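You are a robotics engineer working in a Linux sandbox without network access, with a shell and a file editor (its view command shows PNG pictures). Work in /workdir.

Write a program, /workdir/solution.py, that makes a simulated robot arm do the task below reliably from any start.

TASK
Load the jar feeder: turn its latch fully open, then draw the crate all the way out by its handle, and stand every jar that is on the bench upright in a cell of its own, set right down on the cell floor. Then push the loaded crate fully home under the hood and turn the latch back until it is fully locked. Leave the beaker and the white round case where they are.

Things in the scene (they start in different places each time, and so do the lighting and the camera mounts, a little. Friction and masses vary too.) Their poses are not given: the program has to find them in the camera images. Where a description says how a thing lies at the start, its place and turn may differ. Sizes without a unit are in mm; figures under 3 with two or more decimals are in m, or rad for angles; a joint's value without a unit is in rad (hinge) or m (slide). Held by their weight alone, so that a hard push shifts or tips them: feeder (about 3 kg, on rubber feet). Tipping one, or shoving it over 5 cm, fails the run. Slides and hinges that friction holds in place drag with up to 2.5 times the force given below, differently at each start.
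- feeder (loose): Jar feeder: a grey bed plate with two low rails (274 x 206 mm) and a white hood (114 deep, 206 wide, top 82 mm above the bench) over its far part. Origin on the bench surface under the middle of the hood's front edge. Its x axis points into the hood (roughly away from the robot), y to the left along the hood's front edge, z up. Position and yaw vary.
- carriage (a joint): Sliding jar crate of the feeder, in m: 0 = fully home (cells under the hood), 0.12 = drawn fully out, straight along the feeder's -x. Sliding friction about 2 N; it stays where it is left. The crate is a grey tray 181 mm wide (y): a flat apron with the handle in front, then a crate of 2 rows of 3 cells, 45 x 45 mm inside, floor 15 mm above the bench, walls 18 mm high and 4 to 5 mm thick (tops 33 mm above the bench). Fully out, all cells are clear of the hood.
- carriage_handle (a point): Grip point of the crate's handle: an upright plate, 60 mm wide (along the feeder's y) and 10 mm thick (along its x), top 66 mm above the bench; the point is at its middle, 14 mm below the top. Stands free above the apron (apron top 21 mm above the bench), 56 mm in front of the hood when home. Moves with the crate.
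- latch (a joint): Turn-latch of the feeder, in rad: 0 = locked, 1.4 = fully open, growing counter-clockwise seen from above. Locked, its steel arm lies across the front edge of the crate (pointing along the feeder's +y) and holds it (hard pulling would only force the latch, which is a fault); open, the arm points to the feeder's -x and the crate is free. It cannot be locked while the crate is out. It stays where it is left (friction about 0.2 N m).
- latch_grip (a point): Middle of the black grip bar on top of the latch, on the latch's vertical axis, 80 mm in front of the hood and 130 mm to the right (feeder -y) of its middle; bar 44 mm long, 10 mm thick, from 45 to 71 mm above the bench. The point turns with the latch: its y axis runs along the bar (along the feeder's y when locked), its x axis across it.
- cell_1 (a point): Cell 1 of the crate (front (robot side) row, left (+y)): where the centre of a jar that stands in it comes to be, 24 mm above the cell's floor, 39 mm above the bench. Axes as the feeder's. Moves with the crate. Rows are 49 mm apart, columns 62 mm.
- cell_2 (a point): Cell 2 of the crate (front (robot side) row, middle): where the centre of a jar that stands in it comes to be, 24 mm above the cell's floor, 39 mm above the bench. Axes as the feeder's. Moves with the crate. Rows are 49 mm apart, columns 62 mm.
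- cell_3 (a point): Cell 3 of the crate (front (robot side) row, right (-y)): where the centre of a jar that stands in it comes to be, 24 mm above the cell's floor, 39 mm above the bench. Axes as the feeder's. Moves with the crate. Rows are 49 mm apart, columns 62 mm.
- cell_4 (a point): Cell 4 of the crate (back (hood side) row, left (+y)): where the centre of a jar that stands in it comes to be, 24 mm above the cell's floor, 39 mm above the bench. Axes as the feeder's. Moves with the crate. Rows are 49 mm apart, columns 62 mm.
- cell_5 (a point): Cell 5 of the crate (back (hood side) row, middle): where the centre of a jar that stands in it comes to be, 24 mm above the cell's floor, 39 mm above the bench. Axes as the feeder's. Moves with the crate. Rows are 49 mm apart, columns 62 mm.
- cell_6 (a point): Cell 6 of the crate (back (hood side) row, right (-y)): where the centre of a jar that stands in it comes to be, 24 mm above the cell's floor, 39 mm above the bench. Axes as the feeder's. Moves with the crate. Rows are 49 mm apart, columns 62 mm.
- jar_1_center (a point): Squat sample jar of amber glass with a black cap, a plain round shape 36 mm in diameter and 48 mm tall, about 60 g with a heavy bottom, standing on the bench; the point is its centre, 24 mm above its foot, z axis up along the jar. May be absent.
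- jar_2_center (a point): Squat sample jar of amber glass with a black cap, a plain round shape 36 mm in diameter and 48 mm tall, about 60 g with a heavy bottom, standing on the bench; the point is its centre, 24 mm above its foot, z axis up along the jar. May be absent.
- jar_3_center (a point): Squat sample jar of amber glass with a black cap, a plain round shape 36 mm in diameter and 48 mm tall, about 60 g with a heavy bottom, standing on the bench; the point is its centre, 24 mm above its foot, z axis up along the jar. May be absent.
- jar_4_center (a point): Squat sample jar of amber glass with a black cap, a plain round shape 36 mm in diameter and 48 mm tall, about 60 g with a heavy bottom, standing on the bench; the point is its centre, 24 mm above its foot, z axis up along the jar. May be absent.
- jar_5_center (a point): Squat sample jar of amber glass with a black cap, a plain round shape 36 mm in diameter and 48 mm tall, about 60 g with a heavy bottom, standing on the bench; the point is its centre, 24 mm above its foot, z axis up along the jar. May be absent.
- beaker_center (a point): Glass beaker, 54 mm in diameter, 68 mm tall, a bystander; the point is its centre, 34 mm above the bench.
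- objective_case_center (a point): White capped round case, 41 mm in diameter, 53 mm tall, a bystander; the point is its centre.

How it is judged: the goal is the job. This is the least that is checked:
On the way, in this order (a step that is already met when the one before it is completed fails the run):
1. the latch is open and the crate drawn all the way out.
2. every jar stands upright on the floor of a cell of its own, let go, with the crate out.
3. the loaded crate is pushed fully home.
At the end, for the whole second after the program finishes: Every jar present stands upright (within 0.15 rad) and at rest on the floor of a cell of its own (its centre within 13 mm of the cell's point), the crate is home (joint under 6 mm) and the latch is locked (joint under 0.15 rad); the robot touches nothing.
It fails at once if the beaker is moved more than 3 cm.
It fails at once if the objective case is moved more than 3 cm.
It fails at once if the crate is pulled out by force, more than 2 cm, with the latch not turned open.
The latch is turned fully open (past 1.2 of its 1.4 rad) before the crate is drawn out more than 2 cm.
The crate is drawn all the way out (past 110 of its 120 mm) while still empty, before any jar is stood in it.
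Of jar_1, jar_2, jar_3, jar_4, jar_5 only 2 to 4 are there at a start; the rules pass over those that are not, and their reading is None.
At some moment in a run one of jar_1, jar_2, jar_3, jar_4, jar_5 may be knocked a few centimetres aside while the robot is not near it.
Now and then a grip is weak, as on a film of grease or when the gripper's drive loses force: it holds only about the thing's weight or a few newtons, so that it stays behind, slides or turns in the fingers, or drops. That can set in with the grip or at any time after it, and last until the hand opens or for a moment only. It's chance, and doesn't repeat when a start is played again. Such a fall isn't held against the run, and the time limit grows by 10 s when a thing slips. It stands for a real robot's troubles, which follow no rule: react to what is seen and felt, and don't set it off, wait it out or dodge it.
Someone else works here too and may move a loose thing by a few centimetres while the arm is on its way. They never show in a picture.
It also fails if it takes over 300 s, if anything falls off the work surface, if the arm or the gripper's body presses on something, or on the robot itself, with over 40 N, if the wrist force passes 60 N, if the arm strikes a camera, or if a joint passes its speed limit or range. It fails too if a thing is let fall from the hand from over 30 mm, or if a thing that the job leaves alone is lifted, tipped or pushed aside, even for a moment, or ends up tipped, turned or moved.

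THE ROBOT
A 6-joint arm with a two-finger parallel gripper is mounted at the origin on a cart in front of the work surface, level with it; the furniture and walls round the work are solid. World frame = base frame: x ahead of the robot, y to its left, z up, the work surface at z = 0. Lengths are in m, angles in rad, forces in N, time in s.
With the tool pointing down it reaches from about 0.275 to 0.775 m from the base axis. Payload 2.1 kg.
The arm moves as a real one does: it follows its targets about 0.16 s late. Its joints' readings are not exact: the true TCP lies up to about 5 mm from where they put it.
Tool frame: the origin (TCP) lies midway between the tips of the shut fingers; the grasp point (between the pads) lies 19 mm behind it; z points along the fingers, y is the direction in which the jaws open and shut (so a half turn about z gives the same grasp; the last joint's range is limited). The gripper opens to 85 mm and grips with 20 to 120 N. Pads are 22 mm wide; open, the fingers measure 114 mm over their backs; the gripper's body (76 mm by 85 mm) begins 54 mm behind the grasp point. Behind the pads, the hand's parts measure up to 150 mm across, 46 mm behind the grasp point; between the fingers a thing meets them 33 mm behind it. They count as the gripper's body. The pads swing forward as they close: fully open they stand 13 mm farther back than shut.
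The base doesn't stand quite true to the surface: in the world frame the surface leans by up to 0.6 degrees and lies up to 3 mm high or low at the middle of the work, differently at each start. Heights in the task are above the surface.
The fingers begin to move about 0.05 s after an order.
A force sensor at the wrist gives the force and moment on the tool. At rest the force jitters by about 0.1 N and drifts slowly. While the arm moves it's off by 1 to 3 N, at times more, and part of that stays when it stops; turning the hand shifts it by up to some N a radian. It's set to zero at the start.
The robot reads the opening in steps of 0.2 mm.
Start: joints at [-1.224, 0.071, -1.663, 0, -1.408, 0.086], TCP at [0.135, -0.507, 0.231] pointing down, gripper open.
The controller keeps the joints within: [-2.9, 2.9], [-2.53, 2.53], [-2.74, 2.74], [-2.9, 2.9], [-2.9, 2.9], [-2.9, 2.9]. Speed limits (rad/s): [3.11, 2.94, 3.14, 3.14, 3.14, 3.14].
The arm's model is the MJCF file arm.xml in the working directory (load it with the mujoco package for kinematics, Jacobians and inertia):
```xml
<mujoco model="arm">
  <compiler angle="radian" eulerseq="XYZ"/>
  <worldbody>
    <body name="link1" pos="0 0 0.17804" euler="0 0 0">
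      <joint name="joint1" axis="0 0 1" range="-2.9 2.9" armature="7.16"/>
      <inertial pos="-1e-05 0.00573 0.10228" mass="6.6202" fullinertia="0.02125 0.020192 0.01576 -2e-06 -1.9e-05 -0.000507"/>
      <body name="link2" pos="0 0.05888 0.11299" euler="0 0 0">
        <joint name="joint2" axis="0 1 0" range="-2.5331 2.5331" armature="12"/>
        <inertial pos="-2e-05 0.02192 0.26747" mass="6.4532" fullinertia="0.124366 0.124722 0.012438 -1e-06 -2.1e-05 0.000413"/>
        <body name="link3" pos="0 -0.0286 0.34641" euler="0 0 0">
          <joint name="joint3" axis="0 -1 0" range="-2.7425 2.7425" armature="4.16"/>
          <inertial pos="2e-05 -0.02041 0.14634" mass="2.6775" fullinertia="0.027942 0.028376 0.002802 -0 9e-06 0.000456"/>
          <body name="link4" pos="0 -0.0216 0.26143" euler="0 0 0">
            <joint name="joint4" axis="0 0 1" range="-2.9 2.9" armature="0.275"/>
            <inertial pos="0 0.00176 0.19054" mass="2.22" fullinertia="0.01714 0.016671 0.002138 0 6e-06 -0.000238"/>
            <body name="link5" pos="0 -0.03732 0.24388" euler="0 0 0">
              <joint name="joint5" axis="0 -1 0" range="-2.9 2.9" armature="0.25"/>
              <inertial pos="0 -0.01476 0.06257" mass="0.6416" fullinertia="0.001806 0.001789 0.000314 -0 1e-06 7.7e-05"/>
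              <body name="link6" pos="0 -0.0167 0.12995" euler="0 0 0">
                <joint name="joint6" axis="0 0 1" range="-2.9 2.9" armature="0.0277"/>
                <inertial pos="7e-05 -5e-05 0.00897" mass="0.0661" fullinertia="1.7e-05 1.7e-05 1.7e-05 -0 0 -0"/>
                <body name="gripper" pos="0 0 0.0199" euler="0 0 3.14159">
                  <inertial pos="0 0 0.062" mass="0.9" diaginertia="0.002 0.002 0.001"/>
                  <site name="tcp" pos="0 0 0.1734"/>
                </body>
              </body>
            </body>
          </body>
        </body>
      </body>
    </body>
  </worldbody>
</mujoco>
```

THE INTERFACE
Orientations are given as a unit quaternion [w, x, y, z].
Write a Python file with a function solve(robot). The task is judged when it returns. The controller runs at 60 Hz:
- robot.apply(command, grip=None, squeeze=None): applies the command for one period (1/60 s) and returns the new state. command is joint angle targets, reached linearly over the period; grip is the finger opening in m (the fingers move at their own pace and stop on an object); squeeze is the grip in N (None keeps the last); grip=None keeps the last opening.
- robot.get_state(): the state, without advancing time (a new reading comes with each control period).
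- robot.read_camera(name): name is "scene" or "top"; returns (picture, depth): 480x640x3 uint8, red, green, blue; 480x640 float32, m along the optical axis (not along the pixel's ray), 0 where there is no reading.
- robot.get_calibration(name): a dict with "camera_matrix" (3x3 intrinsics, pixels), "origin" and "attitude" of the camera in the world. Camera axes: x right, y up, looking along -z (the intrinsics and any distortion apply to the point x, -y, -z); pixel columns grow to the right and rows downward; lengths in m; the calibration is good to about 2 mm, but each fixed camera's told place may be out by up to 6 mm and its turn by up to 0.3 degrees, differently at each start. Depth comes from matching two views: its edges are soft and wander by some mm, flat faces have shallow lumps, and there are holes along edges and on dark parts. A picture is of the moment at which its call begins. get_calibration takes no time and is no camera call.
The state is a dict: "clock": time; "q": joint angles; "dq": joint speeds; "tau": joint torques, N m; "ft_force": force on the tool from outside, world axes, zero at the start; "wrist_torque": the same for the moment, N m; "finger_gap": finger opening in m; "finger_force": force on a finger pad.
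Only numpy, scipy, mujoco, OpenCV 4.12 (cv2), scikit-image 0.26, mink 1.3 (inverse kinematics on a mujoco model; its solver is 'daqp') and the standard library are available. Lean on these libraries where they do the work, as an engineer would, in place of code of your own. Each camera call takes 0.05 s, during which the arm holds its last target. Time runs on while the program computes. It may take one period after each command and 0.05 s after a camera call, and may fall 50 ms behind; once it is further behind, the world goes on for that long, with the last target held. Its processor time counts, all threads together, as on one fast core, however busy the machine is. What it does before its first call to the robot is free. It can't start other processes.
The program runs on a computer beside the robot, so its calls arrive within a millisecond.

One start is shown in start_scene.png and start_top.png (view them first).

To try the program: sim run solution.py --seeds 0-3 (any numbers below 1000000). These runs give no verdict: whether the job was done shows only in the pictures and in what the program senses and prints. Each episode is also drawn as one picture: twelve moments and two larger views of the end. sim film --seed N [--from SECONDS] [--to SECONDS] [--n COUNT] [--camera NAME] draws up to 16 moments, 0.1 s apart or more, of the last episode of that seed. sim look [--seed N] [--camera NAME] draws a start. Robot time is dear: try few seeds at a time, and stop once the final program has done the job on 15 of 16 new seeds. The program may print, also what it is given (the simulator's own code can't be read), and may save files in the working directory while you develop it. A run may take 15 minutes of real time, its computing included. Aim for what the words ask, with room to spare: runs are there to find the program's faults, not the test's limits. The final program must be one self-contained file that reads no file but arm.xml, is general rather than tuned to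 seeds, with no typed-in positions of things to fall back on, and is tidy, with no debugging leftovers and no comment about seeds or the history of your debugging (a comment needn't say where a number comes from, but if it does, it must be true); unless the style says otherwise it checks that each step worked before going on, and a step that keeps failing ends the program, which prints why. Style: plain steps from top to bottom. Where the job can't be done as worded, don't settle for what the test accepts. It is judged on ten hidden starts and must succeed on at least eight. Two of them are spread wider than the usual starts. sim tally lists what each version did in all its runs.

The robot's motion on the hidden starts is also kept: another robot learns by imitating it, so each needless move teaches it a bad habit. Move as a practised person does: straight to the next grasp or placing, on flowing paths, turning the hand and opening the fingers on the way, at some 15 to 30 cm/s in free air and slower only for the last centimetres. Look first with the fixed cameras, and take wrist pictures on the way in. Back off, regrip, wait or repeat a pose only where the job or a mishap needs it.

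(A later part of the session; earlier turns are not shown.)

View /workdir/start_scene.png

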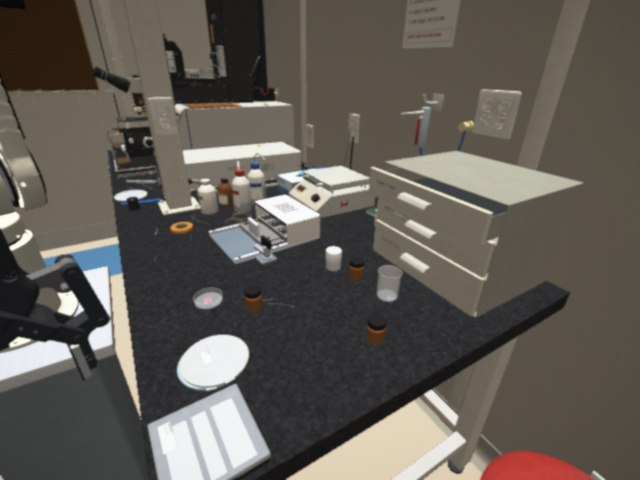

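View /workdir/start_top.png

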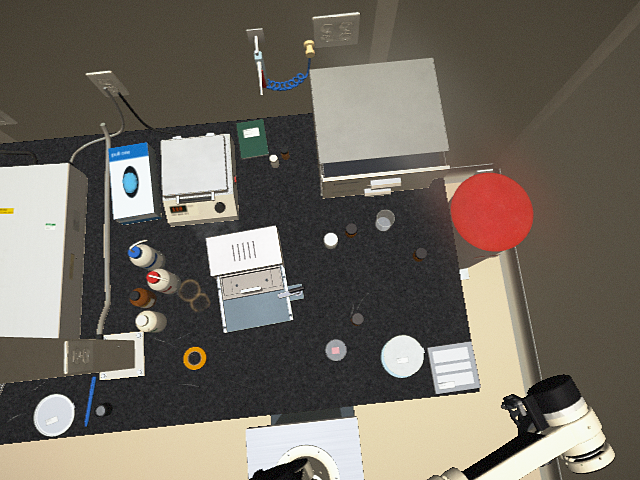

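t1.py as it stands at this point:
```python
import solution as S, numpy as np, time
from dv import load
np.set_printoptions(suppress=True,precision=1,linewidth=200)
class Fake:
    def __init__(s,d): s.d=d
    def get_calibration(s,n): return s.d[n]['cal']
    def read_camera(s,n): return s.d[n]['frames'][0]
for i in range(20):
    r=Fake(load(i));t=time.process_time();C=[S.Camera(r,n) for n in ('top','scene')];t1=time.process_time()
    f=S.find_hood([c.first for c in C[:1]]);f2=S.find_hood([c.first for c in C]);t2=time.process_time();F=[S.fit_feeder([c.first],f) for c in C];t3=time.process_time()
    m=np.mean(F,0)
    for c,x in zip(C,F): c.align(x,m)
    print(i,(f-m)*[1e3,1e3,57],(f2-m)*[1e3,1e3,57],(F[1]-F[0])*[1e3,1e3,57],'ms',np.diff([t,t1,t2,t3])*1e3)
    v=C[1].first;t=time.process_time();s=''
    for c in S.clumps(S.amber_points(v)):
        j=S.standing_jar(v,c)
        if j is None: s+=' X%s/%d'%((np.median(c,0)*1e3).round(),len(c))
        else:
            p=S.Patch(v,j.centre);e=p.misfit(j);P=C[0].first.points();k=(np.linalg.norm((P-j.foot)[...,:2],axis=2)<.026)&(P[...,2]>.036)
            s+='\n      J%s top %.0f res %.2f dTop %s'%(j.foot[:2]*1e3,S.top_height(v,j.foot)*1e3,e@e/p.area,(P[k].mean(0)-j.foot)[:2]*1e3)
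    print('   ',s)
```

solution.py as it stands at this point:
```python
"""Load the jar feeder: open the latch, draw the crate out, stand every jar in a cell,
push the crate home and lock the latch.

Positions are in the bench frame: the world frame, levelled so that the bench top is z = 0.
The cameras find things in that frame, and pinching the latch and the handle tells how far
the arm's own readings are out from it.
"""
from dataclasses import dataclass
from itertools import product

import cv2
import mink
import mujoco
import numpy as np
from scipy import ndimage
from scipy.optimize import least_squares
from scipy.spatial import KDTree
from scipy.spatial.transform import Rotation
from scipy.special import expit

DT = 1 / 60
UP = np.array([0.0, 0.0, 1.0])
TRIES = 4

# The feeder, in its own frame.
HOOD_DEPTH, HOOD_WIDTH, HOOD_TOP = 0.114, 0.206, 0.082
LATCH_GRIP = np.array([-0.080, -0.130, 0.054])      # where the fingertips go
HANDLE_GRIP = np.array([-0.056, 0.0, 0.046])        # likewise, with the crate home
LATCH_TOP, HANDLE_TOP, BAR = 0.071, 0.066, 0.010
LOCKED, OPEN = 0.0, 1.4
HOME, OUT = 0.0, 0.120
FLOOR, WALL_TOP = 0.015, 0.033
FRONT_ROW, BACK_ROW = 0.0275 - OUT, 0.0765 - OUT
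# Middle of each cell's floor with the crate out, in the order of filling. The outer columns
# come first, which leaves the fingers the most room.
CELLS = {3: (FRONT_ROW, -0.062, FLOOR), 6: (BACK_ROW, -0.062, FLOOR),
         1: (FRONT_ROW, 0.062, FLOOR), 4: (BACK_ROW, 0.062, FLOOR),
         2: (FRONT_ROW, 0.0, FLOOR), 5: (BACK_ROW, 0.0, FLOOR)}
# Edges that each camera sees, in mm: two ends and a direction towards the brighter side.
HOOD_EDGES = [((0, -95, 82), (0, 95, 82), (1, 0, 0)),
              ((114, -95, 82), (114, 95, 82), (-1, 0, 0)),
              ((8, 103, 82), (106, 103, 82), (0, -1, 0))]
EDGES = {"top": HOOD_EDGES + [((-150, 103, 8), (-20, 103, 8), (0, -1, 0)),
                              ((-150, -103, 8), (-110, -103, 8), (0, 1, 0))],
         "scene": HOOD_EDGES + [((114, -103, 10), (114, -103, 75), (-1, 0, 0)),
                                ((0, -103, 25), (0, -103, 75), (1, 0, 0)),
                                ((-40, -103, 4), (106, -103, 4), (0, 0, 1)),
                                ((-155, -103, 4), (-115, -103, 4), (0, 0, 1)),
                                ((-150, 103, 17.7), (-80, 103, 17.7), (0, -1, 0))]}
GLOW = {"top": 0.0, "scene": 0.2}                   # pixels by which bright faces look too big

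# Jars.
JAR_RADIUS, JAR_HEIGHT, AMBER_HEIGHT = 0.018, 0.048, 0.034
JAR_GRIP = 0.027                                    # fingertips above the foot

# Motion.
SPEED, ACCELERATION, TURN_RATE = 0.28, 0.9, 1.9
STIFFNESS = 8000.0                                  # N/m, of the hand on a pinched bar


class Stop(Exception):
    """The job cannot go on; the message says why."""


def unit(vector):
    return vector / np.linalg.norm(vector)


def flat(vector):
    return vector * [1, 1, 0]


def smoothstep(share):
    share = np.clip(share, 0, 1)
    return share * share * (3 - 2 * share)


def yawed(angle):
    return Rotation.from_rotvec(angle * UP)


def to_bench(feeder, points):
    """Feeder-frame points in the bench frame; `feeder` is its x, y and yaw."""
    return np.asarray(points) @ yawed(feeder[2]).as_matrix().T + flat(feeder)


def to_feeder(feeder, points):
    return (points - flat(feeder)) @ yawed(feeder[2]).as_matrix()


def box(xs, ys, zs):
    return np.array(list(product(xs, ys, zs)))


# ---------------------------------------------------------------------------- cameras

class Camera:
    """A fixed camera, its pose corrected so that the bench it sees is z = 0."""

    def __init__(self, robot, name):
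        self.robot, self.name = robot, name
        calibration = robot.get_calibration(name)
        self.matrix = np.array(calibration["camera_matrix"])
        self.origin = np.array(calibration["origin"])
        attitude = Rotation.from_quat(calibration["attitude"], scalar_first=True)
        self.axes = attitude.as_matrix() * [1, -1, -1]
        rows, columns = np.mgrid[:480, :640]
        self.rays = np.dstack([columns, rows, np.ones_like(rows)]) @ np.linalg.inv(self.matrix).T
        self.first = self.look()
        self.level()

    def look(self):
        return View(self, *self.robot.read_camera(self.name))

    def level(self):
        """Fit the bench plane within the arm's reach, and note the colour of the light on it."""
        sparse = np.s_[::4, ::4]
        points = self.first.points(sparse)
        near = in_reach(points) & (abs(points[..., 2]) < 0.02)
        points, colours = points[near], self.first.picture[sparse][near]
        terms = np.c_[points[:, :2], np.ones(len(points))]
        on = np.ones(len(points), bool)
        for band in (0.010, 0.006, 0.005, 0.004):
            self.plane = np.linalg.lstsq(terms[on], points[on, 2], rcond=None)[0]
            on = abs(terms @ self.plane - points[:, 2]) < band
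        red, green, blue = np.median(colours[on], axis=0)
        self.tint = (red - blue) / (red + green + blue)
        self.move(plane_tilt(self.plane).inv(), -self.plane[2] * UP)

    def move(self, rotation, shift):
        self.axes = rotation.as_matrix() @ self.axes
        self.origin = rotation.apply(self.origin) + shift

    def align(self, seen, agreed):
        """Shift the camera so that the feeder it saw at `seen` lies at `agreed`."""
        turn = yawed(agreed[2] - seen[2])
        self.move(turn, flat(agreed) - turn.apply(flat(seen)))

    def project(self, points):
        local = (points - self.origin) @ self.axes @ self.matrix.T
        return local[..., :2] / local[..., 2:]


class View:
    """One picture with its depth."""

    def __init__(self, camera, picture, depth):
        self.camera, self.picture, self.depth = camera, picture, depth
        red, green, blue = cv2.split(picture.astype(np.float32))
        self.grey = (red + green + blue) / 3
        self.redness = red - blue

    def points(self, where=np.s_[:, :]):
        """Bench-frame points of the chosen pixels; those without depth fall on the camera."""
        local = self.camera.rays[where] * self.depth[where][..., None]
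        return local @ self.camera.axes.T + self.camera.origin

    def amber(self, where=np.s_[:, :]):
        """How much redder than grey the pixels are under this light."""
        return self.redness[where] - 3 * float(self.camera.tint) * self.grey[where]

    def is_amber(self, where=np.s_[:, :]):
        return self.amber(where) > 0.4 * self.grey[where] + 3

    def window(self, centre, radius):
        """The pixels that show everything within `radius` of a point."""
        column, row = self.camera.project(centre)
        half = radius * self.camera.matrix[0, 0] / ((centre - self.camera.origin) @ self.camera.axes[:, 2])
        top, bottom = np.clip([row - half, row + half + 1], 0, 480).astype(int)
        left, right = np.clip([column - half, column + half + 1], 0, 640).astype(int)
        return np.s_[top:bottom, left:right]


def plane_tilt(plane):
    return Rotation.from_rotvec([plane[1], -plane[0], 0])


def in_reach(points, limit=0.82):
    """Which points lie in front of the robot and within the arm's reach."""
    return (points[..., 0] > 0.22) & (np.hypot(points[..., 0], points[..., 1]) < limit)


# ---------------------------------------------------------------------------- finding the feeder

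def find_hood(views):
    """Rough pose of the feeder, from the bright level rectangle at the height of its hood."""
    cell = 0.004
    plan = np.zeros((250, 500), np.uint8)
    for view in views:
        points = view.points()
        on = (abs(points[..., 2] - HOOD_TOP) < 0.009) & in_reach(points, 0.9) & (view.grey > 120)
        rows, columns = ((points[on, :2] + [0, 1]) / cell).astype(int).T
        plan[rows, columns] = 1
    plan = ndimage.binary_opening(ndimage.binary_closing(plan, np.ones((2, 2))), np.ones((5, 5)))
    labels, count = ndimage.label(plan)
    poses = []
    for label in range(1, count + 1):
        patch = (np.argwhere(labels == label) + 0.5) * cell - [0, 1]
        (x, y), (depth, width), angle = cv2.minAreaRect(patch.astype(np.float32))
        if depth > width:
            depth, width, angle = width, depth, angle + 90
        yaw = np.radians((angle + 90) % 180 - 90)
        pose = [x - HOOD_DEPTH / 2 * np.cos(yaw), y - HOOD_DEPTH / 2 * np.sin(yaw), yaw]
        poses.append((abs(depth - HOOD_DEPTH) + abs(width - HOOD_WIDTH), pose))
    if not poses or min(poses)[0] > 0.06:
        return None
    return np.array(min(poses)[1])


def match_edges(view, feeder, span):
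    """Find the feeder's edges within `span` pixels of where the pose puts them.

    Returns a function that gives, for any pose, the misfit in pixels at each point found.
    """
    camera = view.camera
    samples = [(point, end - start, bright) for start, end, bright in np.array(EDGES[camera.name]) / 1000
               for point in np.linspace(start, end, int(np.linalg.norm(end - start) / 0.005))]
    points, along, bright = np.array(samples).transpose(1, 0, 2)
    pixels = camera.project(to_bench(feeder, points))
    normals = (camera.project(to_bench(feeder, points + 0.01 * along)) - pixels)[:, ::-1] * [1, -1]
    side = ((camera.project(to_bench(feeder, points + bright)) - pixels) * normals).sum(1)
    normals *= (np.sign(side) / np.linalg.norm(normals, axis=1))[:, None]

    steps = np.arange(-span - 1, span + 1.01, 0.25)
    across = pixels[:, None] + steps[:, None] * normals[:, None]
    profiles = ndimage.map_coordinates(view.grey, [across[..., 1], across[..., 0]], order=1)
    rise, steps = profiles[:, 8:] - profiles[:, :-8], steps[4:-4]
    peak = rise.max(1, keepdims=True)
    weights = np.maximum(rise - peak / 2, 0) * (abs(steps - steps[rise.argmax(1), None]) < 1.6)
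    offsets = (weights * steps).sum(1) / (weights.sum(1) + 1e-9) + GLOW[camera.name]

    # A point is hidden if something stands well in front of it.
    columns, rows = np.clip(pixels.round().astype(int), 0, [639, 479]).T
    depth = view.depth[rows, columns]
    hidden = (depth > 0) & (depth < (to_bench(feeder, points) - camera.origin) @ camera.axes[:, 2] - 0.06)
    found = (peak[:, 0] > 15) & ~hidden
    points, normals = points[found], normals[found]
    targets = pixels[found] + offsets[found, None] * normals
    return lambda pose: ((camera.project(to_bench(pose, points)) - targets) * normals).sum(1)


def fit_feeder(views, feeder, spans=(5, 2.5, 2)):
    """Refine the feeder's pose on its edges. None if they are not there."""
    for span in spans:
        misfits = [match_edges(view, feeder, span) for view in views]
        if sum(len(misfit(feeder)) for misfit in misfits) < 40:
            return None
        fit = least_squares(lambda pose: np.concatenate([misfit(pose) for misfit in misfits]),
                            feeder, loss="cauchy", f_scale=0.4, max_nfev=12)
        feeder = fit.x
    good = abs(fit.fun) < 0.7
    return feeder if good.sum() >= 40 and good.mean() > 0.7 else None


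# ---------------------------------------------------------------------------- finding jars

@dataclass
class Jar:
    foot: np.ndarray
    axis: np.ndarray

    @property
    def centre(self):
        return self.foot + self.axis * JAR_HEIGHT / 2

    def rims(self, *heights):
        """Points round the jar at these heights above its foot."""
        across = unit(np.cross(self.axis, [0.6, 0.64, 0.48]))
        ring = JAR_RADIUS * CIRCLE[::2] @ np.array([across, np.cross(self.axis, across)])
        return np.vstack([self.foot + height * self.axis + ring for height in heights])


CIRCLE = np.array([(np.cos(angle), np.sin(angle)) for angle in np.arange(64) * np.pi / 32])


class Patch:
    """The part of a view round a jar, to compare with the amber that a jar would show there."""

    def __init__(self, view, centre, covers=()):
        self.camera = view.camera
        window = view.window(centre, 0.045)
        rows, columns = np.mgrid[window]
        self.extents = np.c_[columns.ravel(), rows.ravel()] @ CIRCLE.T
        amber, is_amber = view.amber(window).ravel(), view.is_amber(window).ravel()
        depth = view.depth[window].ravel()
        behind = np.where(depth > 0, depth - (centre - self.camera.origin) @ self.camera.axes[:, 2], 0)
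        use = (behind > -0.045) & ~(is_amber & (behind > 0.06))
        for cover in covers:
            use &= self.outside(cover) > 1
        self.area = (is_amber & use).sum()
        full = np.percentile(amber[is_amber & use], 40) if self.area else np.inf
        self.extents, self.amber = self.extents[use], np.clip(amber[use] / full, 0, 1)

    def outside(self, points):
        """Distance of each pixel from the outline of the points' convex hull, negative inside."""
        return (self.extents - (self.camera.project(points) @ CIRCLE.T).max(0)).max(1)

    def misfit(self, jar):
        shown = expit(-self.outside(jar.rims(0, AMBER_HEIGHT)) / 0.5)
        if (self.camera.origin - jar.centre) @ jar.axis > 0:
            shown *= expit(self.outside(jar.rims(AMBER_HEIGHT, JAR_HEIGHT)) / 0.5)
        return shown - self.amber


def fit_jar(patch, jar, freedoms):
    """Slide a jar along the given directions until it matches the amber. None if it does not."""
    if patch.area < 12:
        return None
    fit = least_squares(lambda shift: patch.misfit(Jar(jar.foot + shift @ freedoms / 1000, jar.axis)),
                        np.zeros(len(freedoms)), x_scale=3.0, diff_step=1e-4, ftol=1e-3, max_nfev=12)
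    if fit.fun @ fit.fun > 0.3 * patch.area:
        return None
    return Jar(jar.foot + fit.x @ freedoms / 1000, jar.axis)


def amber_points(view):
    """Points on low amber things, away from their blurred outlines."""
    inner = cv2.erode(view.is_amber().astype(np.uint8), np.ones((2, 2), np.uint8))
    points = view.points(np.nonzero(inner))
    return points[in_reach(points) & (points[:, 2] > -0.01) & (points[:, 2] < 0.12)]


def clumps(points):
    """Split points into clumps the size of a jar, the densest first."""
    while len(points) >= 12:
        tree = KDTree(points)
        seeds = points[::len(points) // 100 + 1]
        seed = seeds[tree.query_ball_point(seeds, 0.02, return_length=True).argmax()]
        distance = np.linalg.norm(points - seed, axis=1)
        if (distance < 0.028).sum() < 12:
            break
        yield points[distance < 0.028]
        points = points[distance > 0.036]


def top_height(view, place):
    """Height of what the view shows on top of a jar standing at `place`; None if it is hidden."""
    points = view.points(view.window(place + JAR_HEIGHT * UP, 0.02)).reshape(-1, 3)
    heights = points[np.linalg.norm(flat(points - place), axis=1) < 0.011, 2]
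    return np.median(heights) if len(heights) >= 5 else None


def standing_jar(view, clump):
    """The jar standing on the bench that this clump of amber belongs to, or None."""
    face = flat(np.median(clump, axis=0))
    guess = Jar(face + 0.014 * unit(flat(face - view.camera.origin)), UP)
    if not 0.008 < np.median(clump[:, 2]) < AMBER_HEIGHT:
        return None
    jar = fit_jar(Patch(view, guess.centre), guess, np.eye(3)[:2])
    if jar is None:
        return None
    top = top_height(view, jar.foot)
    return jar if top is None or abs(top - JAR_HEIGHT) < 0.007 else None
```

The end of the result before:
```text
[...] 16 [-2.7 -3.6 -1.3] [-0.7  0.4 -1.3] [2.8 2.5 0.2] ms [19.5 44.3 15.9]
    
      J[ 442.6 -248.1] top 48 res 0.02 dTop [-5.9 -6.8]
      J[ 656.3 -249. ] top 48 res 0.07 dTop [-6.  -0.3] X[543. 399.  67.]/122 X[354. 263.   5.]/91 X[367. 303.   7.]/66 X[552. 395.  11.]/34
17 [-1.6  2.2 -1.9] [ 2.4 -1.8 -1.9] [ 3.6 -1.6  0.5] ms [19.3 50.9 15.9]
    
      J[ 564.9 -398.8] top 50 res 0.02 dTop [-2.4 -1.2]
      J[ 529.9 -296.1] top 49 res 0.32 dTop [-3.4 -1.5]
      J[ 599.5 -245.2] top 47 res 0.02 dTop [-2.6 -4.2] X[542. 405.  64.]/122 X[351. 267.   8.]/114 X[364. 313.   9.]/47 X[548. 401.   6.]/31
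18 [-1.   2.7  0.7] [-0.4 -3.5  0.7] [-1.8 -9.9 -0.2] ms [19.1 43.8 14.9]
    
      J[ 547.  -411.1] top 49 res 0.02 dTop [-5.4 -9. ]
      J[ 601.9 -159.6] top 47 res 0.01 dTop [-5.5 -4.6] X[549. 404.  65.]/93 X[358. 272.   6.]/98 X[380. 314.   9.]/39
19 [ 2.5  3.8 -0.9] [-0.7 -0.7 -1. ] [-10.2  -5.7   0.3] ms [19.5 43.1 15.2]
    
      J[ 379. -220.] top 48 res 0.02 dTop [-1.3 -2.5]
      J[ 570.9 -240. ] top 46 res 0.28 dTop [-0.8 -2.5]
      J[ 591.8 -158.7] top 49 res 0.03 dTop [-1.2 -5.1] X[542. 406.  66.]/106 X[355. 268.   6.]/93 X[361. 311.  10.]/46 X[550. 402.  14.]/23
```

```bash
cd /workdir; cat > t2.py <<'E'
exec(open('t1.py').read().split('for i in range')[0])
from scipy.optimize import least_squares
out=[];sh=[]
for i in range(20):
    r=Fake(load(i));C=[S.Camera(r,n) for n in ('top','scene')]
    f=S.find_hood([c.first for c in C]);F=[S.fit_feeder([c.first],f) for c in C];m=np.mean(F,0)
    for c,x in zip(C,F): c.align(x,m)
    v=C[1].first
    for c in S.clumps(S.amber_points(v)):
        face=S.flat(np.median(c,0))
        if face[1]>0: continue
        u=S.unit(S.flat(face-v.camera.origin));g=S.Jar(face+.014*u,S.UP);p=S.Patch(v,g.centre)
        def f(x):
            S.AMBER_HEIGHT=.034+x[2]/1e3;S.JAR_RADIUS=.018+x[3]/1e3;return p.misfit(S.Jar(g.foot+np.r_[x[:2],0]/1e3,S.UP))
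        r=least_squares(f,np.zeros(4),x_scale=3);foot=g.foot+np.r_[r.x[:2],0]/1e3;w=np.cross(S.UP,u)
        row=[r.x[:2]@u[:2],r.x[2],r.x[3],r.nfev,r.fun@r.fun/p.area*100]
        for cam in C:
            P=cam.first.points();k=(np.linalg.norm((P-foot)[...,:2],axis=2)<.026)&(P[...,2]>.04);e=(P[k].mean(0)-foot)*1e3;row+=[e@u,e@w]
        out.append(row)
        if row[4]>5: print(i,foot*1e3,np.array(row))
print('init,amberH,rad,nfev,res,top rng,lat,scene rng,lat');print(np.median(out,0),np.std(out,0))
E
python t2.py
```

```text
8 [ 471.2 -250.5    0. ] [ 2.7  2.8 -0.3  7.  39.3  0.4  0.9 -7.  -0.8]
12 [ 597.9 -187.2    0. ] [ 3.9  2.7 -0.2  8.  10.  -5.4  0.1 -3.3 -1. ]
12 [614.6 -97.4   0. ] [ 2.8  3.  -0.2 15.  11.2  1.6  3.6 -7.1  0.8]
13 [ 596.2 -261.9    0. ] [ 3.6  2.2 -0.5  8.  27.5 -6.1  3.  -4.5  0.9]
16 [ 654.9 -250.8    0. ] [ 4.3  2.8 -0.1 10.   5.1 -0.8  5.5 -6.4  0. ]
17 [ 528.9 -297.9    0. ] [ 2.1  2.1 -0.6  8.  24.5 -0.1  3.5 -4.9 -1.8]
19 [ 569.7 -242.2    0. ] [ 2.5  2.6 -0.6  8.  19.7 -0.1 -1.  -5.1 -1.9]
init,amberH,rad,nfev,res,top rng,lat,scene rng,lat
[ 3.   2.4 -0.3  9.   0.9 -3.   1.  -5.4 -1.2] [1.  0.6 0.2 1.7 7.3 2.8 3.  1.1 0.9]
```

```bash
cd /workdir; python - <<'E'
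s=open('solution.py').read()
s=s.replace("0.018, 0.048, 0.034","0.018, 0.048, 0.0365")
a=s.index("        amber, is_amber = view.amber(window).ravel()");b=s.index("        for cover in covers")
s=s[:a]+'''        amber, is_amber = view.amber(window).ravel(), view.is_amber(window)
        # Leave out what stands in front of the jar, and the amber of its neighbours.
        depth = view.depth[window]
        use = (depth == 0) | (depth > (centre - self.camera.origin) @ self.camera.axes[:, 2] - 0.045)
        inner = ndimage.binary_erosion(is_amber, border_value=1) & (depth > 0)
        own = np.linalg.norm(view.points(window) - centre, axis=2) < 0.038
        if inner.any():
            use &= own[tuple(ndimage.distance_transform_edt(~inner, return_indices=True)[1])]
        use, is_amber = use.ravel(), is_amber.ravel()
'''+s[b:]
s=s.replace("0.014 * unit(flat(face","0.017 * unit(flat(face").replace(" diff_step=1e-4,","")
s+='''

# ---------------------------------------------------------------------------- the hand

def pointing_down(yaw):
    """Tool orientation with the fingers down and the jaws opening along `yaw`."""
    return yawed(yaw + np.pi / 2) * Rotation.from_rotvec([np.pi, 0, 0])


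def line(start, end):
    return np.linspace(start, end, int(np.linalg.norm(end - start) / 0.001) + 2)


def arch(start, end, clear):
    """A path straight up, over at more than the height `clear`, and straight down."""
    top = clear + 0.02
    corners = [flat(start) + max(top, start[2]) * UP, flat(end) + top * UP]
    across = corners[1] - corners[0]
    bend = across * min(0.5, 0.07 / (np.linalg.norm(across) + 1e-9))
    rise = flat(start) + max(top - 0.04, start[2]) * UP
    fall = flat(end) + max(top - 0.04, end[2]) * UP
    t = np.linspace(0, 1, 80)[:, None]
    bezier = np.hstack([(1 - t) ** 2, 2 * t * (1 - t), t ** 2])
    return np.vstack([line(start, rise), bezier @ [rise, corners[0], corners[0] + bend],
                      line(corners[0] + bend, corners[1] - bend),
                      bezier @ [corners[1] - bend, corners[1], fall], line(fall, end)])


def resample(path):
    """The path at even steps, and the distance along it at each."""
    distance = np.r_[0, np.cumsum(np.linalg.norm(np.diff(path, axis=0), axis=1))]
    even = np.linspace(0, max(distance[-1], 1e-5), int(distance[-1] / 0.0005) + 4)
    return np.column_stack([np.interp(even, distance, column) for column in path.T]), even


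def timetable(distance, limits, acceleration):
    """When each point of a path is reached, from rest to rest, within the speed limits."""
    squares = np.r_[0, limits[1:-1] ** 2, 0]
    gain = 2 * acceleration * distance
    squares = np.minimum(np.minimum.accumulate(squares - gain) + gain,
                         np.minimum.accumulate((squares + gain)[::-1])[::-1] - gain)
    speeds = np.sqrt(np.maximum(squares, 0))
    return np.r_[0, np.cumsum(2 * np.diff(distance) / (speeds[1:] + speeds[:-1]))]


class Hand:
    """The gripper, steered in the bench frame. `target` and `turn` are its commanded pose."""

    def __init__(self, robot, model, plane):
        self.robot = robot
        self.tilt, self.shift = plane_tilt(plane), plane[2] * UP
        self.commanded, self.measured = mink.Configuration(model), mink.Configuration(model)
        self.task = mink.FrameTask("tcp", "site", position_cost=1.0, orientation_cost=0.3)
        self.sense(robot.get_state())
        self.commanded.update(self.state["q"])
        self.target, self.turn = self.position, self.rotation
        self.force = self.torque = np.zeros(3)

    def sense(self, state):
        self.state, self.gap = state, state["finger_gap"]
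        self.measured.update(state["q"])
        pose = self.measured.get_transform_frame_to_world("tcp", "site")
        self.position = self.tilt.apply(pose.translation() - self.shift, inverse=True)
        self.rotation = self.tilt.inv() * Rotation.from_matrix(pose.rotation().as_matrix())

    def step(self, target=None, turn=None, grip=None, squeeze=None):
        """One control period."""
        self.target = self.target if target is None else target
        self.turn = self.turn if turn is None else turn
        self.task.set_target(mink.SE3.from_rotation_and_translation(
            mink.SO3.from_matrix((self.tilt * self.turn).as_matrix()), self.tilt.apply(self.target) + self.shift))
        for _ in range(2):
            self.commanded.integrate_inplace(mink.solve_ik(self.commanded, [self.task], 1.0, "daqp", 1e-5), 1.0)
        self.sense(self.robot.apply(self.commanded.q.copy(), grip, squeeze))
        self.force = (self.force + self.state["ft_force"]) / 2
        self.torque = (self.torque + self.state["wrist_torque"]) / 2

    @property
    def jaws(self):
        """The direction in which the jaws open."""
        return self.turn.apply([0, 1, 0])

    def facing(self, yaw, place, then=0.0):
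        """The nearer of the two downward orientations with the jaws along `yaw`.

        The last joint must also have room for a further turn of `then`.
        """
        bearing = np.arctan2(place[1], place[0])
        options = [yaw + half_turns * np.pi for half_turns in range(-2, 3)]
        options = [option for option in options
                   if max(abs(option + extra + np.pi / 2 - bearing) for extra in (0, then)) < 2.6]
        now = self.measured.q[0] - self.measured.q[5] - np.pi / 2
        return pointing_down(min(options, key=lambda option: abs(option - now)))

    def recalibrate(self, seen, felt, direction):
        """Correct the arm's readings along a direction: the point `seen` was felt at `felt`."""
        error = (felt - seen) @ direction * direction
        self.shift = self.shift + self.tilt.apply(error)
        self.target, self.position = self.target - error, self.position - error

    def settle(self, within):
        """Let the arm catch up with its target."""
        for _ in range(30):
            if np.linalg.norm(self.position - self.target) < within:
                return
            self.step()

    def halt(self):
        """Stop where the hand is, rather than where it was heading."""
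        self.step(self.position, self.rotation)

    def close(self, squeeze):
        """Shut the fingers until they have stopped."""
        gaps = []
        while len(gaps) < 9 or (gaps[-5] - gaps[-1] > 0.0003 and len(gaps) < 90):
            self.step(grip=0.0, squeeze=squeeze)
            gaps.append(self.gap)

    def open(self, opening):
        """Open the fingers, and return as soon as they have let go."""
        free = min(opening - 0.002, self.gap + 0.008)
        for _ in range(60):
            self.step(grip=opening)
            if self.gap > free:
                return

    def travel(self, goal, turn, clear, opening=None, glance=None, landing=((0.012, 0.09),), watch=None):
        """Arch over to `goal`, turning the hand and setting the fingers while above `clear`.

        glance() is called once as the hand comes down, and returns the goal as now seen; a small
        change is taken up on the way. `landing` lists speed limits by distance to go. Returns
        False if the goal has moved further or is gone, or as soon as watch() is true.
        """
        path, distance = resample(arch(self.target, goal, clear))
        first, last = np.flatnonzero(path[:, 2] >= clear)[[0, -1]]
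        start, swing = self.turn, (self.turn.inv() * turn).as_rotvec()
        turned = smoothstep((distance - distance[first]) / (distance[last] - distance[first] + 1e-6))
        bending = np.linalg.norm(np.gradient(np.gradient(path, distance, axis=0), distance, axis=0), axis=1)
        limits = np.minimum(SPEED, np.sqrt(ACCELERATION / (ndimage.uniform_filter1d(bending, 21) + 1e-6)))
        limits = np.minimum(limits, TURN_RATE / (np.linalg.norm(swing) * np.gradient(turned, distance) + 1e-6))
        for to_go, speed in landing:
            limits = np.where(distance[-1] - distance < to_go, np.minimum(limits, speed), limits)
        times = timetable(distance, limits, ACCELERATION)

        change, time, ahead = np.zeros(3), 0.0, 0.0
        while time < times[-1]:
            time += DT
            if glance and time >= times[last]:
                seen, glance = glance(), None
                if seen is None or np.linalg.norm(flat(seen - goal)) > 0.008:
                    return False
                change = seen - goal
            point = np.array([np.interp(time, times, column) for column in path.T])
            blend = smoothstep((time - times[last]) / min(0.3, times[-1] - times[last]))
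            self.step(point + blend * change, start * Rotation.from_rotvec(np.interp(time, times, turned) * swing),
                      grip=opening if time >= times[first] else None)
            if watch and watch():
                return False
        return True

    def glide(self, goal, speed, watch=None):
        """Go straight to `goal`. Returns False as soon as watch() is true."""
        path, distance = resample(line(self.target, goal))
        times = timetable(distance, np.full(len(path), speed), ACCELERATION)
        for time in np.arange(DT, times[-1] + DT, DT):
            self.step(np.array([np.interp(time, times, column) for column in path.T]))
            if watch and watch():
                return False
        return True


def hand_clearance(points, tip, yaw, opening):
    """Least sideways distance from the points to a downward hand with its fingertips at `tip`."""
    local = to_feeder(np.array([tip[0], tip[1], yaw]), points)
    least = np.inf
    # Height above the tips at which each part begins, and its half sizes along and across the jaws.
    for begins, *half in ((-0.004, opening / 2 + 0.015, 0.012), (0.026, opening / 2 + 0.030, 0.020),
                          (0.040, 0.075, 0.020), (0.062, 0.075, 0.040)):
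        beyond = abs(local[local[:, 2] > tip[2] + begins, :2]) - half
        gaps = np.linalg.norm(np.maximum(beyond, 0), axis=1) + np.minimum(beyond.max(1, initial=-1), 0)
        least = min(least, gaps.min(initial=np.inf))
    return least


# ---------------------------------------------------------------------------- what is known of the bench

class Bench:
    """Where the feeder, the jars and everything else stand, as last seen."""

    def __init__(self, robot):
        self.top, self.scene = self.cameras = Camera(robot, "top"), Camera(robot, "scene")
        rough = find_hood([camera.first for camera in self.cameras])
        poses = [None if rough is None else fit_feeder([camera.first], rough) for camera in self.cameras]
        if any(pose is None for pose in poses):
            raise Stop("the feeder is not to be seen")
        self.feeder = np.mean(poses, axis=0)
        for camera, pose in zip(self.cameras, poses):
            camera.align(pose, self.feeder)
        # The cameras tell the bench's lean well, but its height hardly better than the robot's mounting does.
        self.plane = (self.top.plane + self.scene.plane) / 2
        self.plane[2] -= 0.6 * self.plane @ [self.feeder[0], self.feeder[1], 1]
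        self.latch, self.crate, self.filled = LOCKED, HOME, set()

        view = self.scene.first
        amber = amber_points(view)
        self.jars = [jar for clump in clumps(amber) if (jar := standing_jar(view, clump))]
        self.count = len(self.jars)
        if not self.jars:
            raise Stop("no jar is to be seen")
        self.other_amber = KDTree(self.off_jars(amber, 0.07))

        # Thin and glassy things look lower from above than they are.
        points = self.top.first.points(np.s_[::2, ::2]).reshape(-1, 3)
        points = self.off_jars(points[in_reach(points, 0.95) & (points[:, 2] > 0.022) & (points[:, 2] < 0.4)], 0.03)
        x, y, _ = to_feeder(self.feeder, points).T
        on_feeder = (x > -0.17) & (x < HOOD_DEPTH + 0.012) & (y < 0.115) & (y > np.where(x < -0.04, -0.165, -0.115))
        self.clutter = points[~on_feeder]
        self.clutter[:, 2] += np.minimum(0.5 * self.clutter[:, 2], 0.022)

    def off_jars(self, points, margin):
        feet = np.array([jar.foot[:2] for jar in self.jars])
        return points[KDTree(feet).query(points[:, :2])[0] > margin]

    def at(self, points):
        return to_bench(self.feeder, points)

    def handle(self, crate):
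        return self.at(HANDLE_GRIP - [crate, 0, 0])

    def obstacles(self, but=None):
        """Points on top of everything that the hand must keep clear of."""
        parts = [box(np.linspace(0, HOOD_DEPTH, 8), np.linspace(-0.5, 0.5, 14) * HOOD_WIDTH, [HOOD_TOP]),
                 box([HANDLE_GRIP[0] - self.crate], np.linspace(-0.03, 0.03, 5), [HANDLE_TOP]),
                 yawed(self.latch).apply(box([0], np.linspace(-0.022, 0.022, 5), [LATCH_TOP])) + flat(LATCH_GRIP),
                 box(np.linspace(0, 0.1, 6) - self.crate, np.linspace(-0.09, 0.09, 10), [WALL_TOP])]
        parts += [Jar(np.array(CELLS[cell]), UP).rims(JAR_HEIGHT) + [OUT - self.crate, 0, 0] for cell in self.filled]
        jars = [jar.rims(0, JAR_HEIGHT) for jar in self.jars if jar is not but]
        return np.vstack([self.at(np.vstack(parts)), self.clutter, *jars])

    def clear_height(self, start, end, hanging=0.0):
        """Fingertip height that clears everything between two places, with a load `hanging` below."""
        points, way = self.obstacles(), flat(end - start)
        share = np.clip(flat(points - start) @ way / (way @ way + 1e-9), 0, 1)
        aside = np.linalg.norm(flat(points - start) - share[:, None] * way, axis=1)
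        return 0.012 + max(points[aside < 0.03, 2].max(initial=JAR_HEIGHT) + hanging,
                           points[aside < 0.055, 2].max(initial=0),
                           points[aside < 0.085, 2].max(initial=0) - 0.03)

    def track_feeder(self, views=None):
        """Measure the feeder's pose afresh with both cameras."""
        views = views or [camera.look() for camera in self.cameras]
        pose = fit_feeder(views, self.feeder, (3, 2))
        if pose is None and (rough := find_hood(views)) is not None:
            pose = fit_feeder(views, rough)
        if pose is None:
            raise Stop("lost sight of the feeder")
        self.feeder = pose

    def check_feeder(self, view):
        """Follow the feeder if this picture shows that it has been moved."""
        pose = fit_feeder([view], self.feeder, (3,))
        if pose is None or np.abs((pose - self.feeder) * [1, 1, 0.1]).max() > 0.003:
            self.track_feeder([self.top.look(), view])

    def survey(self, view):
        """Find the jars that stand on the bench now; returns the clumps of amber that are anywhere else."""
        amber = amber_points(view)
        amber = amber[self.other_amber.query(amber, distance_upper_bound=0.02)[0] > 0.02]
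        self.jars, others = [], []
        for clump in clumps(amber):
            if jar := standing_jar(view, clump):
                self.jars.append(jar)
            else:
                others.append(clump)
        return others


# ---------------------------------------------------------------------------- latch and crate

def reach_bar(hand, bench, place, yaw, opening, then=0.0):
    """Bring the open fingers down astride a bar. place() and `yaw` go with the feeder."""
    def glance():
        bench.check_feeder(bench.scene.look())
        return place()

    for _ in range(TRIES):
        goal, rest = place(), hand.force
        turn = hand.facing(bench.feeder[2] + yaw, goal, then)
        if hand.travel(goal, turn, bench.clear_height(hand.target, goal), opening, glance,
                       watch=lambda: hand.force[2] - rest[2] > 10):
            return
        if hand.force[2] - rest[2] > 10:
            hand.halt()
    raise Stop("the fingers cannot get round the bar")


def pinch(hand, squeeze):
    """Close on a fixed bar, giving way to whichever finger meets it first. Returns the force at rest."""
    hand.settle(0.003)
    jaws, opening, forces = hand.jaws, hand.gap, [hand.force]
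    while opening > BAR - 0.002:
        opening -= 0.04 * DT
        hand.step(grip=opening, squeeze=20)
        rest = np.median(forces, axis=0)
        forces.append(hand.force)
        push = (hand.state["ft_force"] - rest) @ jaws
        if abs(push) > 2.0 and len(forces) > 6:
            slack = np.sign(push) * max(hand.gap - BAR, 0) / 2 + push / STIFFNESS
            hand.step(grip=hand.gap)
            hand.glide(hand.target + ((hand.position - hand.target) @ jaws + slack) * jaws, 0.05)
            hand.settle(0.0012)
            break
    hand.close(squeeze)
    if not 0.005 < hand.gap < 0.015:
        raise Stop(f"the fingers closed to {hand.gap * 1000:.0f} mm, not on the bar")
    return rest


def bar_middle(hand, rest):
    """Where the hand would be if the pinched bar did not push on it."""
    return hand.position + flat(hand.force - rest) / STIFFNESS


def twist(hand, rest, angle):
    """Turn the pinched latch by `angle` and on to its stop. Returns the angle turned.

    The hand may hold the bar off its axis. The forces tell by how much, and it swings round accordingly.
    """
    sign, start, first_turn = np.sign(angle), bar_middle(hand, rest), hand.turn
    along = hand.turn.apply([1, 0, 0])
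    angles = np.linspace(0, abs(angle) + 0.05, 300)
    times = timetable(angles, np.where(angles < abs(angle) - 0.03, 1.3, 0.15), 3.5)
    evidence, weight, drags = 0.0, 0.03, []
    for time in np.arange(DT, times[-1] + 0.2, DT):
        turn = yawed(sign * np.interp(time, times, angles))
        hand.step(start + evidence / weight * (turn.apply(along) - along), turn * first_turn)
        done = (hand.rotation * first_turn.inv()).as_rotvec()[2]
        swing = yawed(done).apply(along) - along
        evidence += (bar_middle(hand, rest) - start) @ swing
        weight += swing @ swing
        drag = -sign * hand.torque[2]
        if hand.gap > BAR + 0.004:
            break
        if abs(done) < abs(angle) - 0.06:
            drags.append(drag)
        elif drag > np.median(drags[-40:] or [0.5]) + 0.15:
            break
    hand.halt()
    return done


def turn_latch(hand, bench, goal):
    """Turn the latch to its stop at `goal`."""
    reach_bar(hand, bench, lambda: bench.at(LATCH_GRIP), bench.latch,
              0.040 if goal == OPEN else 0.028, then=goal - bench.latch)
    rest = pinch(hand, 50)
    hand.recalibrate(bench.at(LATCH_GRIP), bar_middle(hand, rest), hand.jaws)
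    for _ in range(TRIES):
        bench.latch += twist(hand, rest, goal - bench.latch)
        # While the pads lie flat on the bar, it has turned as far as the hand.
        if hand.gap < BAR + 0.001 and abs(bench.latch - goal) < 0.07:
            break
        print("The latch slipped or stuck: gripping it again.")
        hand.open(0.028)
        hand.close(70)
    else:
        raise Stop("the latch will not turn all the way")
    felt, bench.latch = bar_middle(hand, rest), goal
    hand.step(grip=0.028)
    bench.track_feeder()
    hand.recalibrate(bench.at(LATCH_GRIP), felt, hand.jaws)
    hand.open(0.028)


def stroke(hand, rest, way, length):
    """Slide the pinched handle `length` along `way` and on to its stop, yielding sideways.

    Returns whether the stop was felt.
    """
    start, aside, drags = hand.target, np.zeros(3), []
    distance = np.linspace(0, length + 0.005, 400)
    times = timetable(distance, np.where(distance < length - 0.002, 0.16, 0.009), 0.45)
    for time in np.arange(DT, times[-1] + 0.2, DT):
        force = hand.force - rest
        drag = -force @ way
        aside += 0.0005 * DT * (force + drag * way)
        hand.step(start + aside + np.interp(time, times, distance) * way)
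        near_end = (hand.position - start) @ way > length - 0.004
        if not near_end:
            drags.append(drag)
        stopped = near_end and drag > np.median(drags[-40:] or [5]) + 3
        if stopped or drag > 12 or hand.gap > BAR + 0.005:
            hand.halt()
            return stopped
    return False


def slide_crate(hand, bench, goal):
    """Slide the crate by its handle to its stop at `goal`."""
    reach_bar(hand, bench, lambda: bench.handle(bench.crate), 0.0, 0.028)
    rest = pinch(hand, 35)
    for _ in range(TRIES):
        way = unit(bench.handle(goal) - bench.handle(bench.crate))
        stopped = stroke(hand, rest, way, max((bench.handle(goal) - hand.position) @ way, 0))
        felt, held = bar_middle(hand, rest), hand.gap < BAR + 0.001
        hand.step(grip=0.028)
        bench.track_feeder()
        if stopped and held and abs((felt - bench.handle(goal)) @ way) < 0.004:
            break
        print("The crate slipped or stuck: gripping it again.")
        hand.open(0.028)
        hand.close(60)
    else:
        raise Stop("the crate will not slide all the way")
    bench.crate = goal
    hand.recalibrate(bench.handle(goal), felt, way)
    hand.open(0.028)


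# ---------------------------------------------------------------------------- jars

def plan_grasp(bench, jar):
    """Jaw direction and opening for a standing jar: as for setting it down, if there is room."""
    points = bench.obstacles(but=jar)
    points = points[np.linalg.norm(flat(points - jar.foot), axis=1) < 0.12]
    options = []
    for opening, offset in product((0.062, 0.050), np.radians(np.arange(-90, 90, 10))):
        yaw = bench.feeder[2] + np.pi / 2 + offset
        room = hand_clearance(points, jar.foot + JAR_GRIP * UP, yaw, opening)
        options.append((min(room, 0.014) - 0.002 * abs(offset) + 0.3 * opening, yaw, opening))
    return max(options)[1:]


def pick_jar(hand, bench):
    """Grip the standing jar nearest the scene camera, which may hide others. Returns whether it holds one."""
    def nearest(place):
        return min(bench.jars, key=lambda jar: np.linalg.norm(jar.foot - place), default=None)

    def glance():
        nonlocal jar
        bench.survey(bench.scene.look())
        jar = nearest(jar.foot)
        return jar and jar.foot + JAR_GRIP * UP

    jar = nearest(bench.scene.origin)
    for _ in range(TRIES):
        goal, rest = jar.foot + JAR_GRIP * UP, hand.force
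        yaw, opening = plan_grasp(bench, jar)
        if hand.travel(goal, hand.facing(yaw, goal), bench.clear_height(hand.target, goal), opening, glance,
                       watch=lambda: hand.force[2] - rest[2] > 8):
            break
        if hand.force[2] - rest[2] > 8:
            hand.halt()
        if jar is None:
            return False
        print("The jar is not where it was: aiming again.")
    else:
        return False
    hand.settle(0.005)
    hand.close(30)
    if not holds_jar(hand):
        return False
    bench.jars = [other for other in bench.jars if other is not jar]
    return True


def holds_jar(hand):
    return abs(hand.gap - 2 * JAR_RADIUS) < 0.006


def jar_in_hand(hand, view, tip, rotation):
    """Where the held jar's foot is, from the fingertips' pose at the time of the picture."""
    fingers = [tip + rotation.apply(box([-0.012, 0.012], [side * 0.017, side * 0.034], [-0.04, 0.002]))
               for side in (-1, 1)]
    for hanging in (JAR_GRIP, JAR_GRIP + 0.012):
        guess = Jar(tip - hanging * UP, UP)
        jar = fit_jar(Patch(view, guess.centre, fingers), guess, np.array([rotation.apply([1, 0, 0]), UP]))
        if jar:
            return jar.foot - tip
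    return None


def free_cell(bench):
    """The next empty cell that the hand has room over."""
    for cell, floor in CELLS.items():
        tip = bench.at(floor) + JAR_GRIP * UP
        if cell not in bench.filled and hand_clearance(bench.clutter, tip, bench.feeder[2] + np.pi / 2, 0.05) > 0.008:
            return cell
    raise Stop("no free cell can be reached")


def place_jar(hand, bench):
    """Stand the held jar on the floor of a free cell and let go. Returns whether it did."""
    cell, foot, rest = free_cell(bench), -JAR_GRIP * UP, None

    def hover():
        return bench.at(np.add(CELLS[cell], nudge)) - foot + 0.004 * UP

    def glance():
        nonlocal foot, rest
        tip, rotation, view = hand.position, hand.rotation, bench.scene.look()
        bench.check_feeder(view)
        seen = jar_in_hand(hand, view, tip, rotation)
        foot, rest = foot if seen is None else seen, hand.force
        return hover()

    def touched():
        return rest is not None and hand.force[2] - rest[2] > 3.5

    for nudge in np.array([(0, 0, 0), (0, 0, 0), (0, 1, 0), (0, -1, 0), (1, 0, 0), (-1, 0, 0)]) * 0.004:
        rest, goal = None, hover()
        arrived = hand.travel(goal, hand.facing(bench.feeder[2] + np.pi / 2, goal),
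                              max(bench.clear_height(hand.target, goal, -foot[2]), HANDLE_TOP - foot[2]),
                              glance=glance, landing=((0.020, 0.06), (0.002, 0.02)),
                              watch=lambda: touched() or not holds_jar(hand))
        if arrived:
            hand.glide(hand.target - 0.016 * UP, 0.016, lambda: touched() or not holds_jar(hand))
        if not holds_jar(hand):
            return False
        if touched():
            hand.halt()
            if hand.position[2] + foot[2] < (FLOOR + WALL_TOP) / 2:
                hand.open(0.050)
                bench.filled.add(cell)
                return True
        print("The jar is not on the cell floor: lifting it to try again.")
    raise Stop(f"the jar will not go into cell {cell}")


def load_jars(hand, bench):
    for _ in range(bench.count + 2 * TRIES):
        if not bench.jars:
            return
        if not (pick_jar(hand, bench) and place_jar(hand, bench)):
            print("The jar is not in the hand: looking for it.")
            hand.open(0.062)
            hand.glide(flat(hand.target) + 0.13 * UP, 0.2)
            bench.survey(bench.scene.look())
    raise Stop("the jars keep getting away")


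def solve(robot):
    model = mujoco.MjModel.from_xml_path("arm.xml")
    try:
        bench = Bench(robot)
        hand = Hand(robot, model, bench.plane)
        turn_latch(hand, bench, OPEN)
        slide_crate(hand, bench, OUT)
        load_jars(hand, bench)
        slide_crate(hand, bench, HOME)
        turn_latch(hand, bench, LOCKED)
        hand.glide(hand.target + 0.07 * UP, SPEED)
        hand.settle(0.003)
        print(f"Done: jars in cells {sorted(bench.filled)}, crate home, latch locked.")
    except Stop as reason:
        print(f"Stopped: {reason}.")
'''
open('solution.py','w').write(s)
E
python t1.py | grep -c "J\["; python t1.py | grep -o "res 0\.[0-9]*" | sort | uniq -c
cat > dev.py <<'E'
# development wrapper: runs solution.py, logs states, pictures and a trace of the steps
import sys,pickle,traceback,time; sys.path.insert(0,'/workdir'); sys.dont_write_bytecode=True
import numpy as np, solution as S
np.set_printoptions(suppress=True,precision=1,linewidth=200)
INJECT=None
class Spy:
    def __init__(s,r): s.r=r;s.log=[];s.pics=[];s.tag='';s.hand=None;s.bench=None;s.t=0
    def get_state(s): return s.r.get_state()
    def get_calibration(s,n): return s.r.get_calibration(n)
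    def read_camera(s,n):
        x=s.r.read_camera(n);s.pics.append((s.t,s.tag,n,x));return x
    def apply(s,q,g=None,sq=None):
        if INJECT: g,sq=INJECT(s,g,sq)
        st=s.r.apply(q,g,sq);s.t=st['clock'];h=s.hand
        s.log.append(dict(st,tag=s.tag,g=g,cmd=h.target.copy(),p=h.position.copy()));return st
def solve(robot):
    spy=Spy(robot);O={}
    def wrap(o,n,fmt=None,tag=False):
        if not hasattr(o,n): return
        f=getattr(o,n);O[o,n]=f
        def g(*a,**k):
            old=spy.tag;i=len(spy.log)
            if tag: spy.tag=n
            try: r=f(*a,**k)
            finally: spy.tag=old
            if fmt:
                m=fmt(r,*a)
                if tag and len(spy.log)>i: m='%s Fmax %.0f'%(m,max(np.linalg.norm(l['ft_force']) for l in spy.log[i:]))
                print('%.1f %s %s'%(spy.t,n,m))
            return r
        setattr(o,n,g)
    hi=S.Hand.__init__;bi=S.Bench.__init__;O[S.Hand,'__init__']=hi;O[S.Bench,'__init__']=bi
    def hinit(s,*a): hi(s,*a);spy.hand=s
    def binit(s,*a): bi(s,*a);spy.bench=s;spy.f0=s.feeder.copy();print('feeder',s.feeder*[1e3,1e3,57.3],'jars',[(j.foot[:2]*1e3).round().tolist() for j in s.jars])
    S.Hand.__init__=hinit;S.Bench.__init__=binit
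    mm=lambda v:None if v is None else (np.array(v)*1e3).round(1)
    wrap(S,'pinch',lambda r,h,*a:'gap %.1f'%(h.gap*1e3),True);wrap(S,'twist',lambda r,*a:'%.3f'%r,True);wrap(S,'stroke',lambda r,*a:r,True)
    wrap(S,'reach_bar',None,True);wrap(S,'pick_jar',lambda r,h,*a:(r,mm(h.position)),True)
    wrap(S,'place_jar',lambda r,h,b,*a:(r,mm(S.to_feeder(b.feeder,h.position))),True)
    wrap(S,'jar_in_hand',lambda r,*a:mm(r));wrap(S.Hand,'recalibrate',lambda r,h,a,b,d:'%s feeder %s'%(mm((b-a)@d*d)[:2],(spy.bench.feeder-spy.f0)*[1e3,1e3,57.3]))
    wrap(S,'locate_fallen',lambda r,*a:r and (mm(r.centre),r.axis.round(2).tolist()));wrap(S,'stand_up',lambda r,*a:r,True)
    try: S.solve(spy)
    except Exception: traceback.print_exc(file=sys.stdout)
    for (o,n),f in O.items(): setattr(o,n,f)
    for n in ('top','scene'): spy.tag='end';spy.read_camera(n)
    cal={n:robot.get_calibration(n) for n in ('top','scene')};k=int(abs(cal['top']['origin'][0])*1e7);print('key',k)
    pickle.dump(dict(log=spy.log,pics=spy.pics,cal=cal,feeder=spy.bench and spy.bench.feeder),open('data/run_%d.pkl'%k,'wb'))
E
sim run dev.py --seeds 0-1
```

```text
8
      7 res 0.01
      1 res 0.03
seed 0: ran (37.75 s, 0.15 s of it while the program computed)
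  peaks (forces smoothed over 0.04 s; joint_speed as a share of its limit): {'wrist_N': 22.94, 'joint_speed': 0.68}
  printed:
    feeder [532.1  80.6   4.9] jars [[417.0, -401.0], [540.0, -276.0], [442.0, -149.0]]
    4.0 pinch gap 9.4 Fmax 13
    4.0 recalibrate [-0.1 -0. ] feeder [0. 0. 0.]
    6.0 twist 1.430 Fmax 11
    6.0 recalibrate [0.1 1. ] feeder [-0.   0.1 -0. ]
    8.6 pinch gap 9.2 Fmax 14
    10.2 stroke True Fmax 15
    10.2 recalibrate [0.8 0.1] feeder [-0.2  0.1  0.1]
    13.2 pick_jar (True, array([ 417.6, -401.3,   28.2])) Fmax 15
    15.3 jar_in_hand [  2.8   0.2 -25.9]
    16.6 place_jar (True, array([-94.8, -62. ,  41.5])) Fmax 29
    19.0 pick_jar (True, array([ 540.4, -275.6,   28.1])) Fmax 14
    20.6 jar_in_hand [  2.7   0.2 -25.3]
    21.9 place_jar (True, array([-45.7, -62. ,  41.7])) Fmax 26
    23.9 pick_jar (True, array([ 443.1, -148.7,   28. ])) Fmax 15
    25.5 jar_in_hand [  1.9   0.2 -32. ]
    26.9 place_jar (True, array([-94. ,  62.2,  46.1])) Fmax 26
    29.4 pinch gap 9.2 Fmax 9
    30.9 stroke True Fmax 13
    30.9 recalibrate [-2.7 -0.2] feeder [-0.5 -0.1  0.1]
    33.7 pinch gap 8.9 Fmax 12
    33.7 recalibrate [0.1 0.9] feeder [-0.5 -0.1  0.1]
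    35.5 twist -1.415 Fmax 9
    35.5 recalibrate [2.2 0.2] feeder [-0.4  0.1 -0. ]
    Done: jars in cells [1, 3, 6], crate home, latch locked.
    key 3714046
seed 1: ran (31.69 s, 0.11 s of it while the program computed)
  peaks (forces smoothed over 0.04 s; joint_speed as a share of its limit): {'wrist_N': 22.27, 'joint_speed': 0.69}
  printed:
    feeder [558.9  90.5   8.4] jars [[541.0, -281.0], [505.0, -200.0]]
    4.0 pinch gap 8.9 Fmax 13
    4.0 recalibrate [2.7 0.4] feeder [0. 0. 0.]
    5.9 twist 1.417 Fmax 7
    5.9 recalibrate [-0.  -1.2] feeder [-0.1 -0.1 -0. ]
    8.4 pinch gap 9.2 Fmax 15
    10.1 stroke True Fmax 15
    10.1 recalibrate [2.  0.3] feeder [-0.3 -0.   0. ]
    12.8 pick_jar (True, array([ 541.2, -281.2,   28.2])) Fmax 15
    14.5 jar_in_hand [  1.3   0.2 -25.3]
    15.8 place_jar (True, array([-93.3, -62. ,  41.3])) Fmax 27
    17.9 pick_jar (True, array([ 505.4, -200.4,   28. ])) Fmax 15
    19.2 jar_in_hand [  1.5   0.2 -25.1]
    20.5 place_jar (True, array([-44.6, -62. ,  41.6])) Fmax 25
    23.2 pinch gap 9.2 Fmax 10
    24.8 stroke True Fmax 14
    24.8 recalibrate [-2.9 -0.4] feeder [-0.7 -0.4  0.2]
    27.6 pinch gap 8.9 Fmax 14
    27.6 recalibrate [0. 1.] feeder [-0.7 -0.4  0.2]
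    29.4 twist -1.414 Fmax 12
    29.4 recalibrate [1.6 0.2] feeder [-0.6 -0.1 -0. ]
    Done: jars in cells [3, 6], crate home, latch locked.
    key 3821219
seed 0 drawn, picture: /workdir/pics/film_24_0.png
seed 1 drawn, picture: /workdir/pics/film_24_1.png
2 run
Traceback (most recent call last):
  File "/workdir/t1.py", line 20, in <module>
    s+='\n      J%s top %.0f res %.2f dTop %s'%(j.foot[:2]*1e3,S.top_height(v,j.foot)*1e3,e@e/p.area,(P[k].mean(0)-j.foot)[:2]*1e3)
                                                               ~~~~~~~~~~~~~~~~~~~~~~^~~~
TypeError: unsupported operand type(s) for *: 'NoneType' and 'float'
Traceback (most recent call last):
  File "/workdir/t1.py", line 20, in <module>
    s+='\n      J%s top %.0f res %.2f dTop %s'%(j.foot[:2]*1e3,S.top_height(v,j.foot)*1e3,e@e/p.area,(P[k].mean(0)-j.foot)[:2]*1e3)
                                                               ~~~~~~~~~~~~~~~~~~~~~~^~~~
TypeError: unsupported operand type(s) for *: 'NoneType' and 'float'
```

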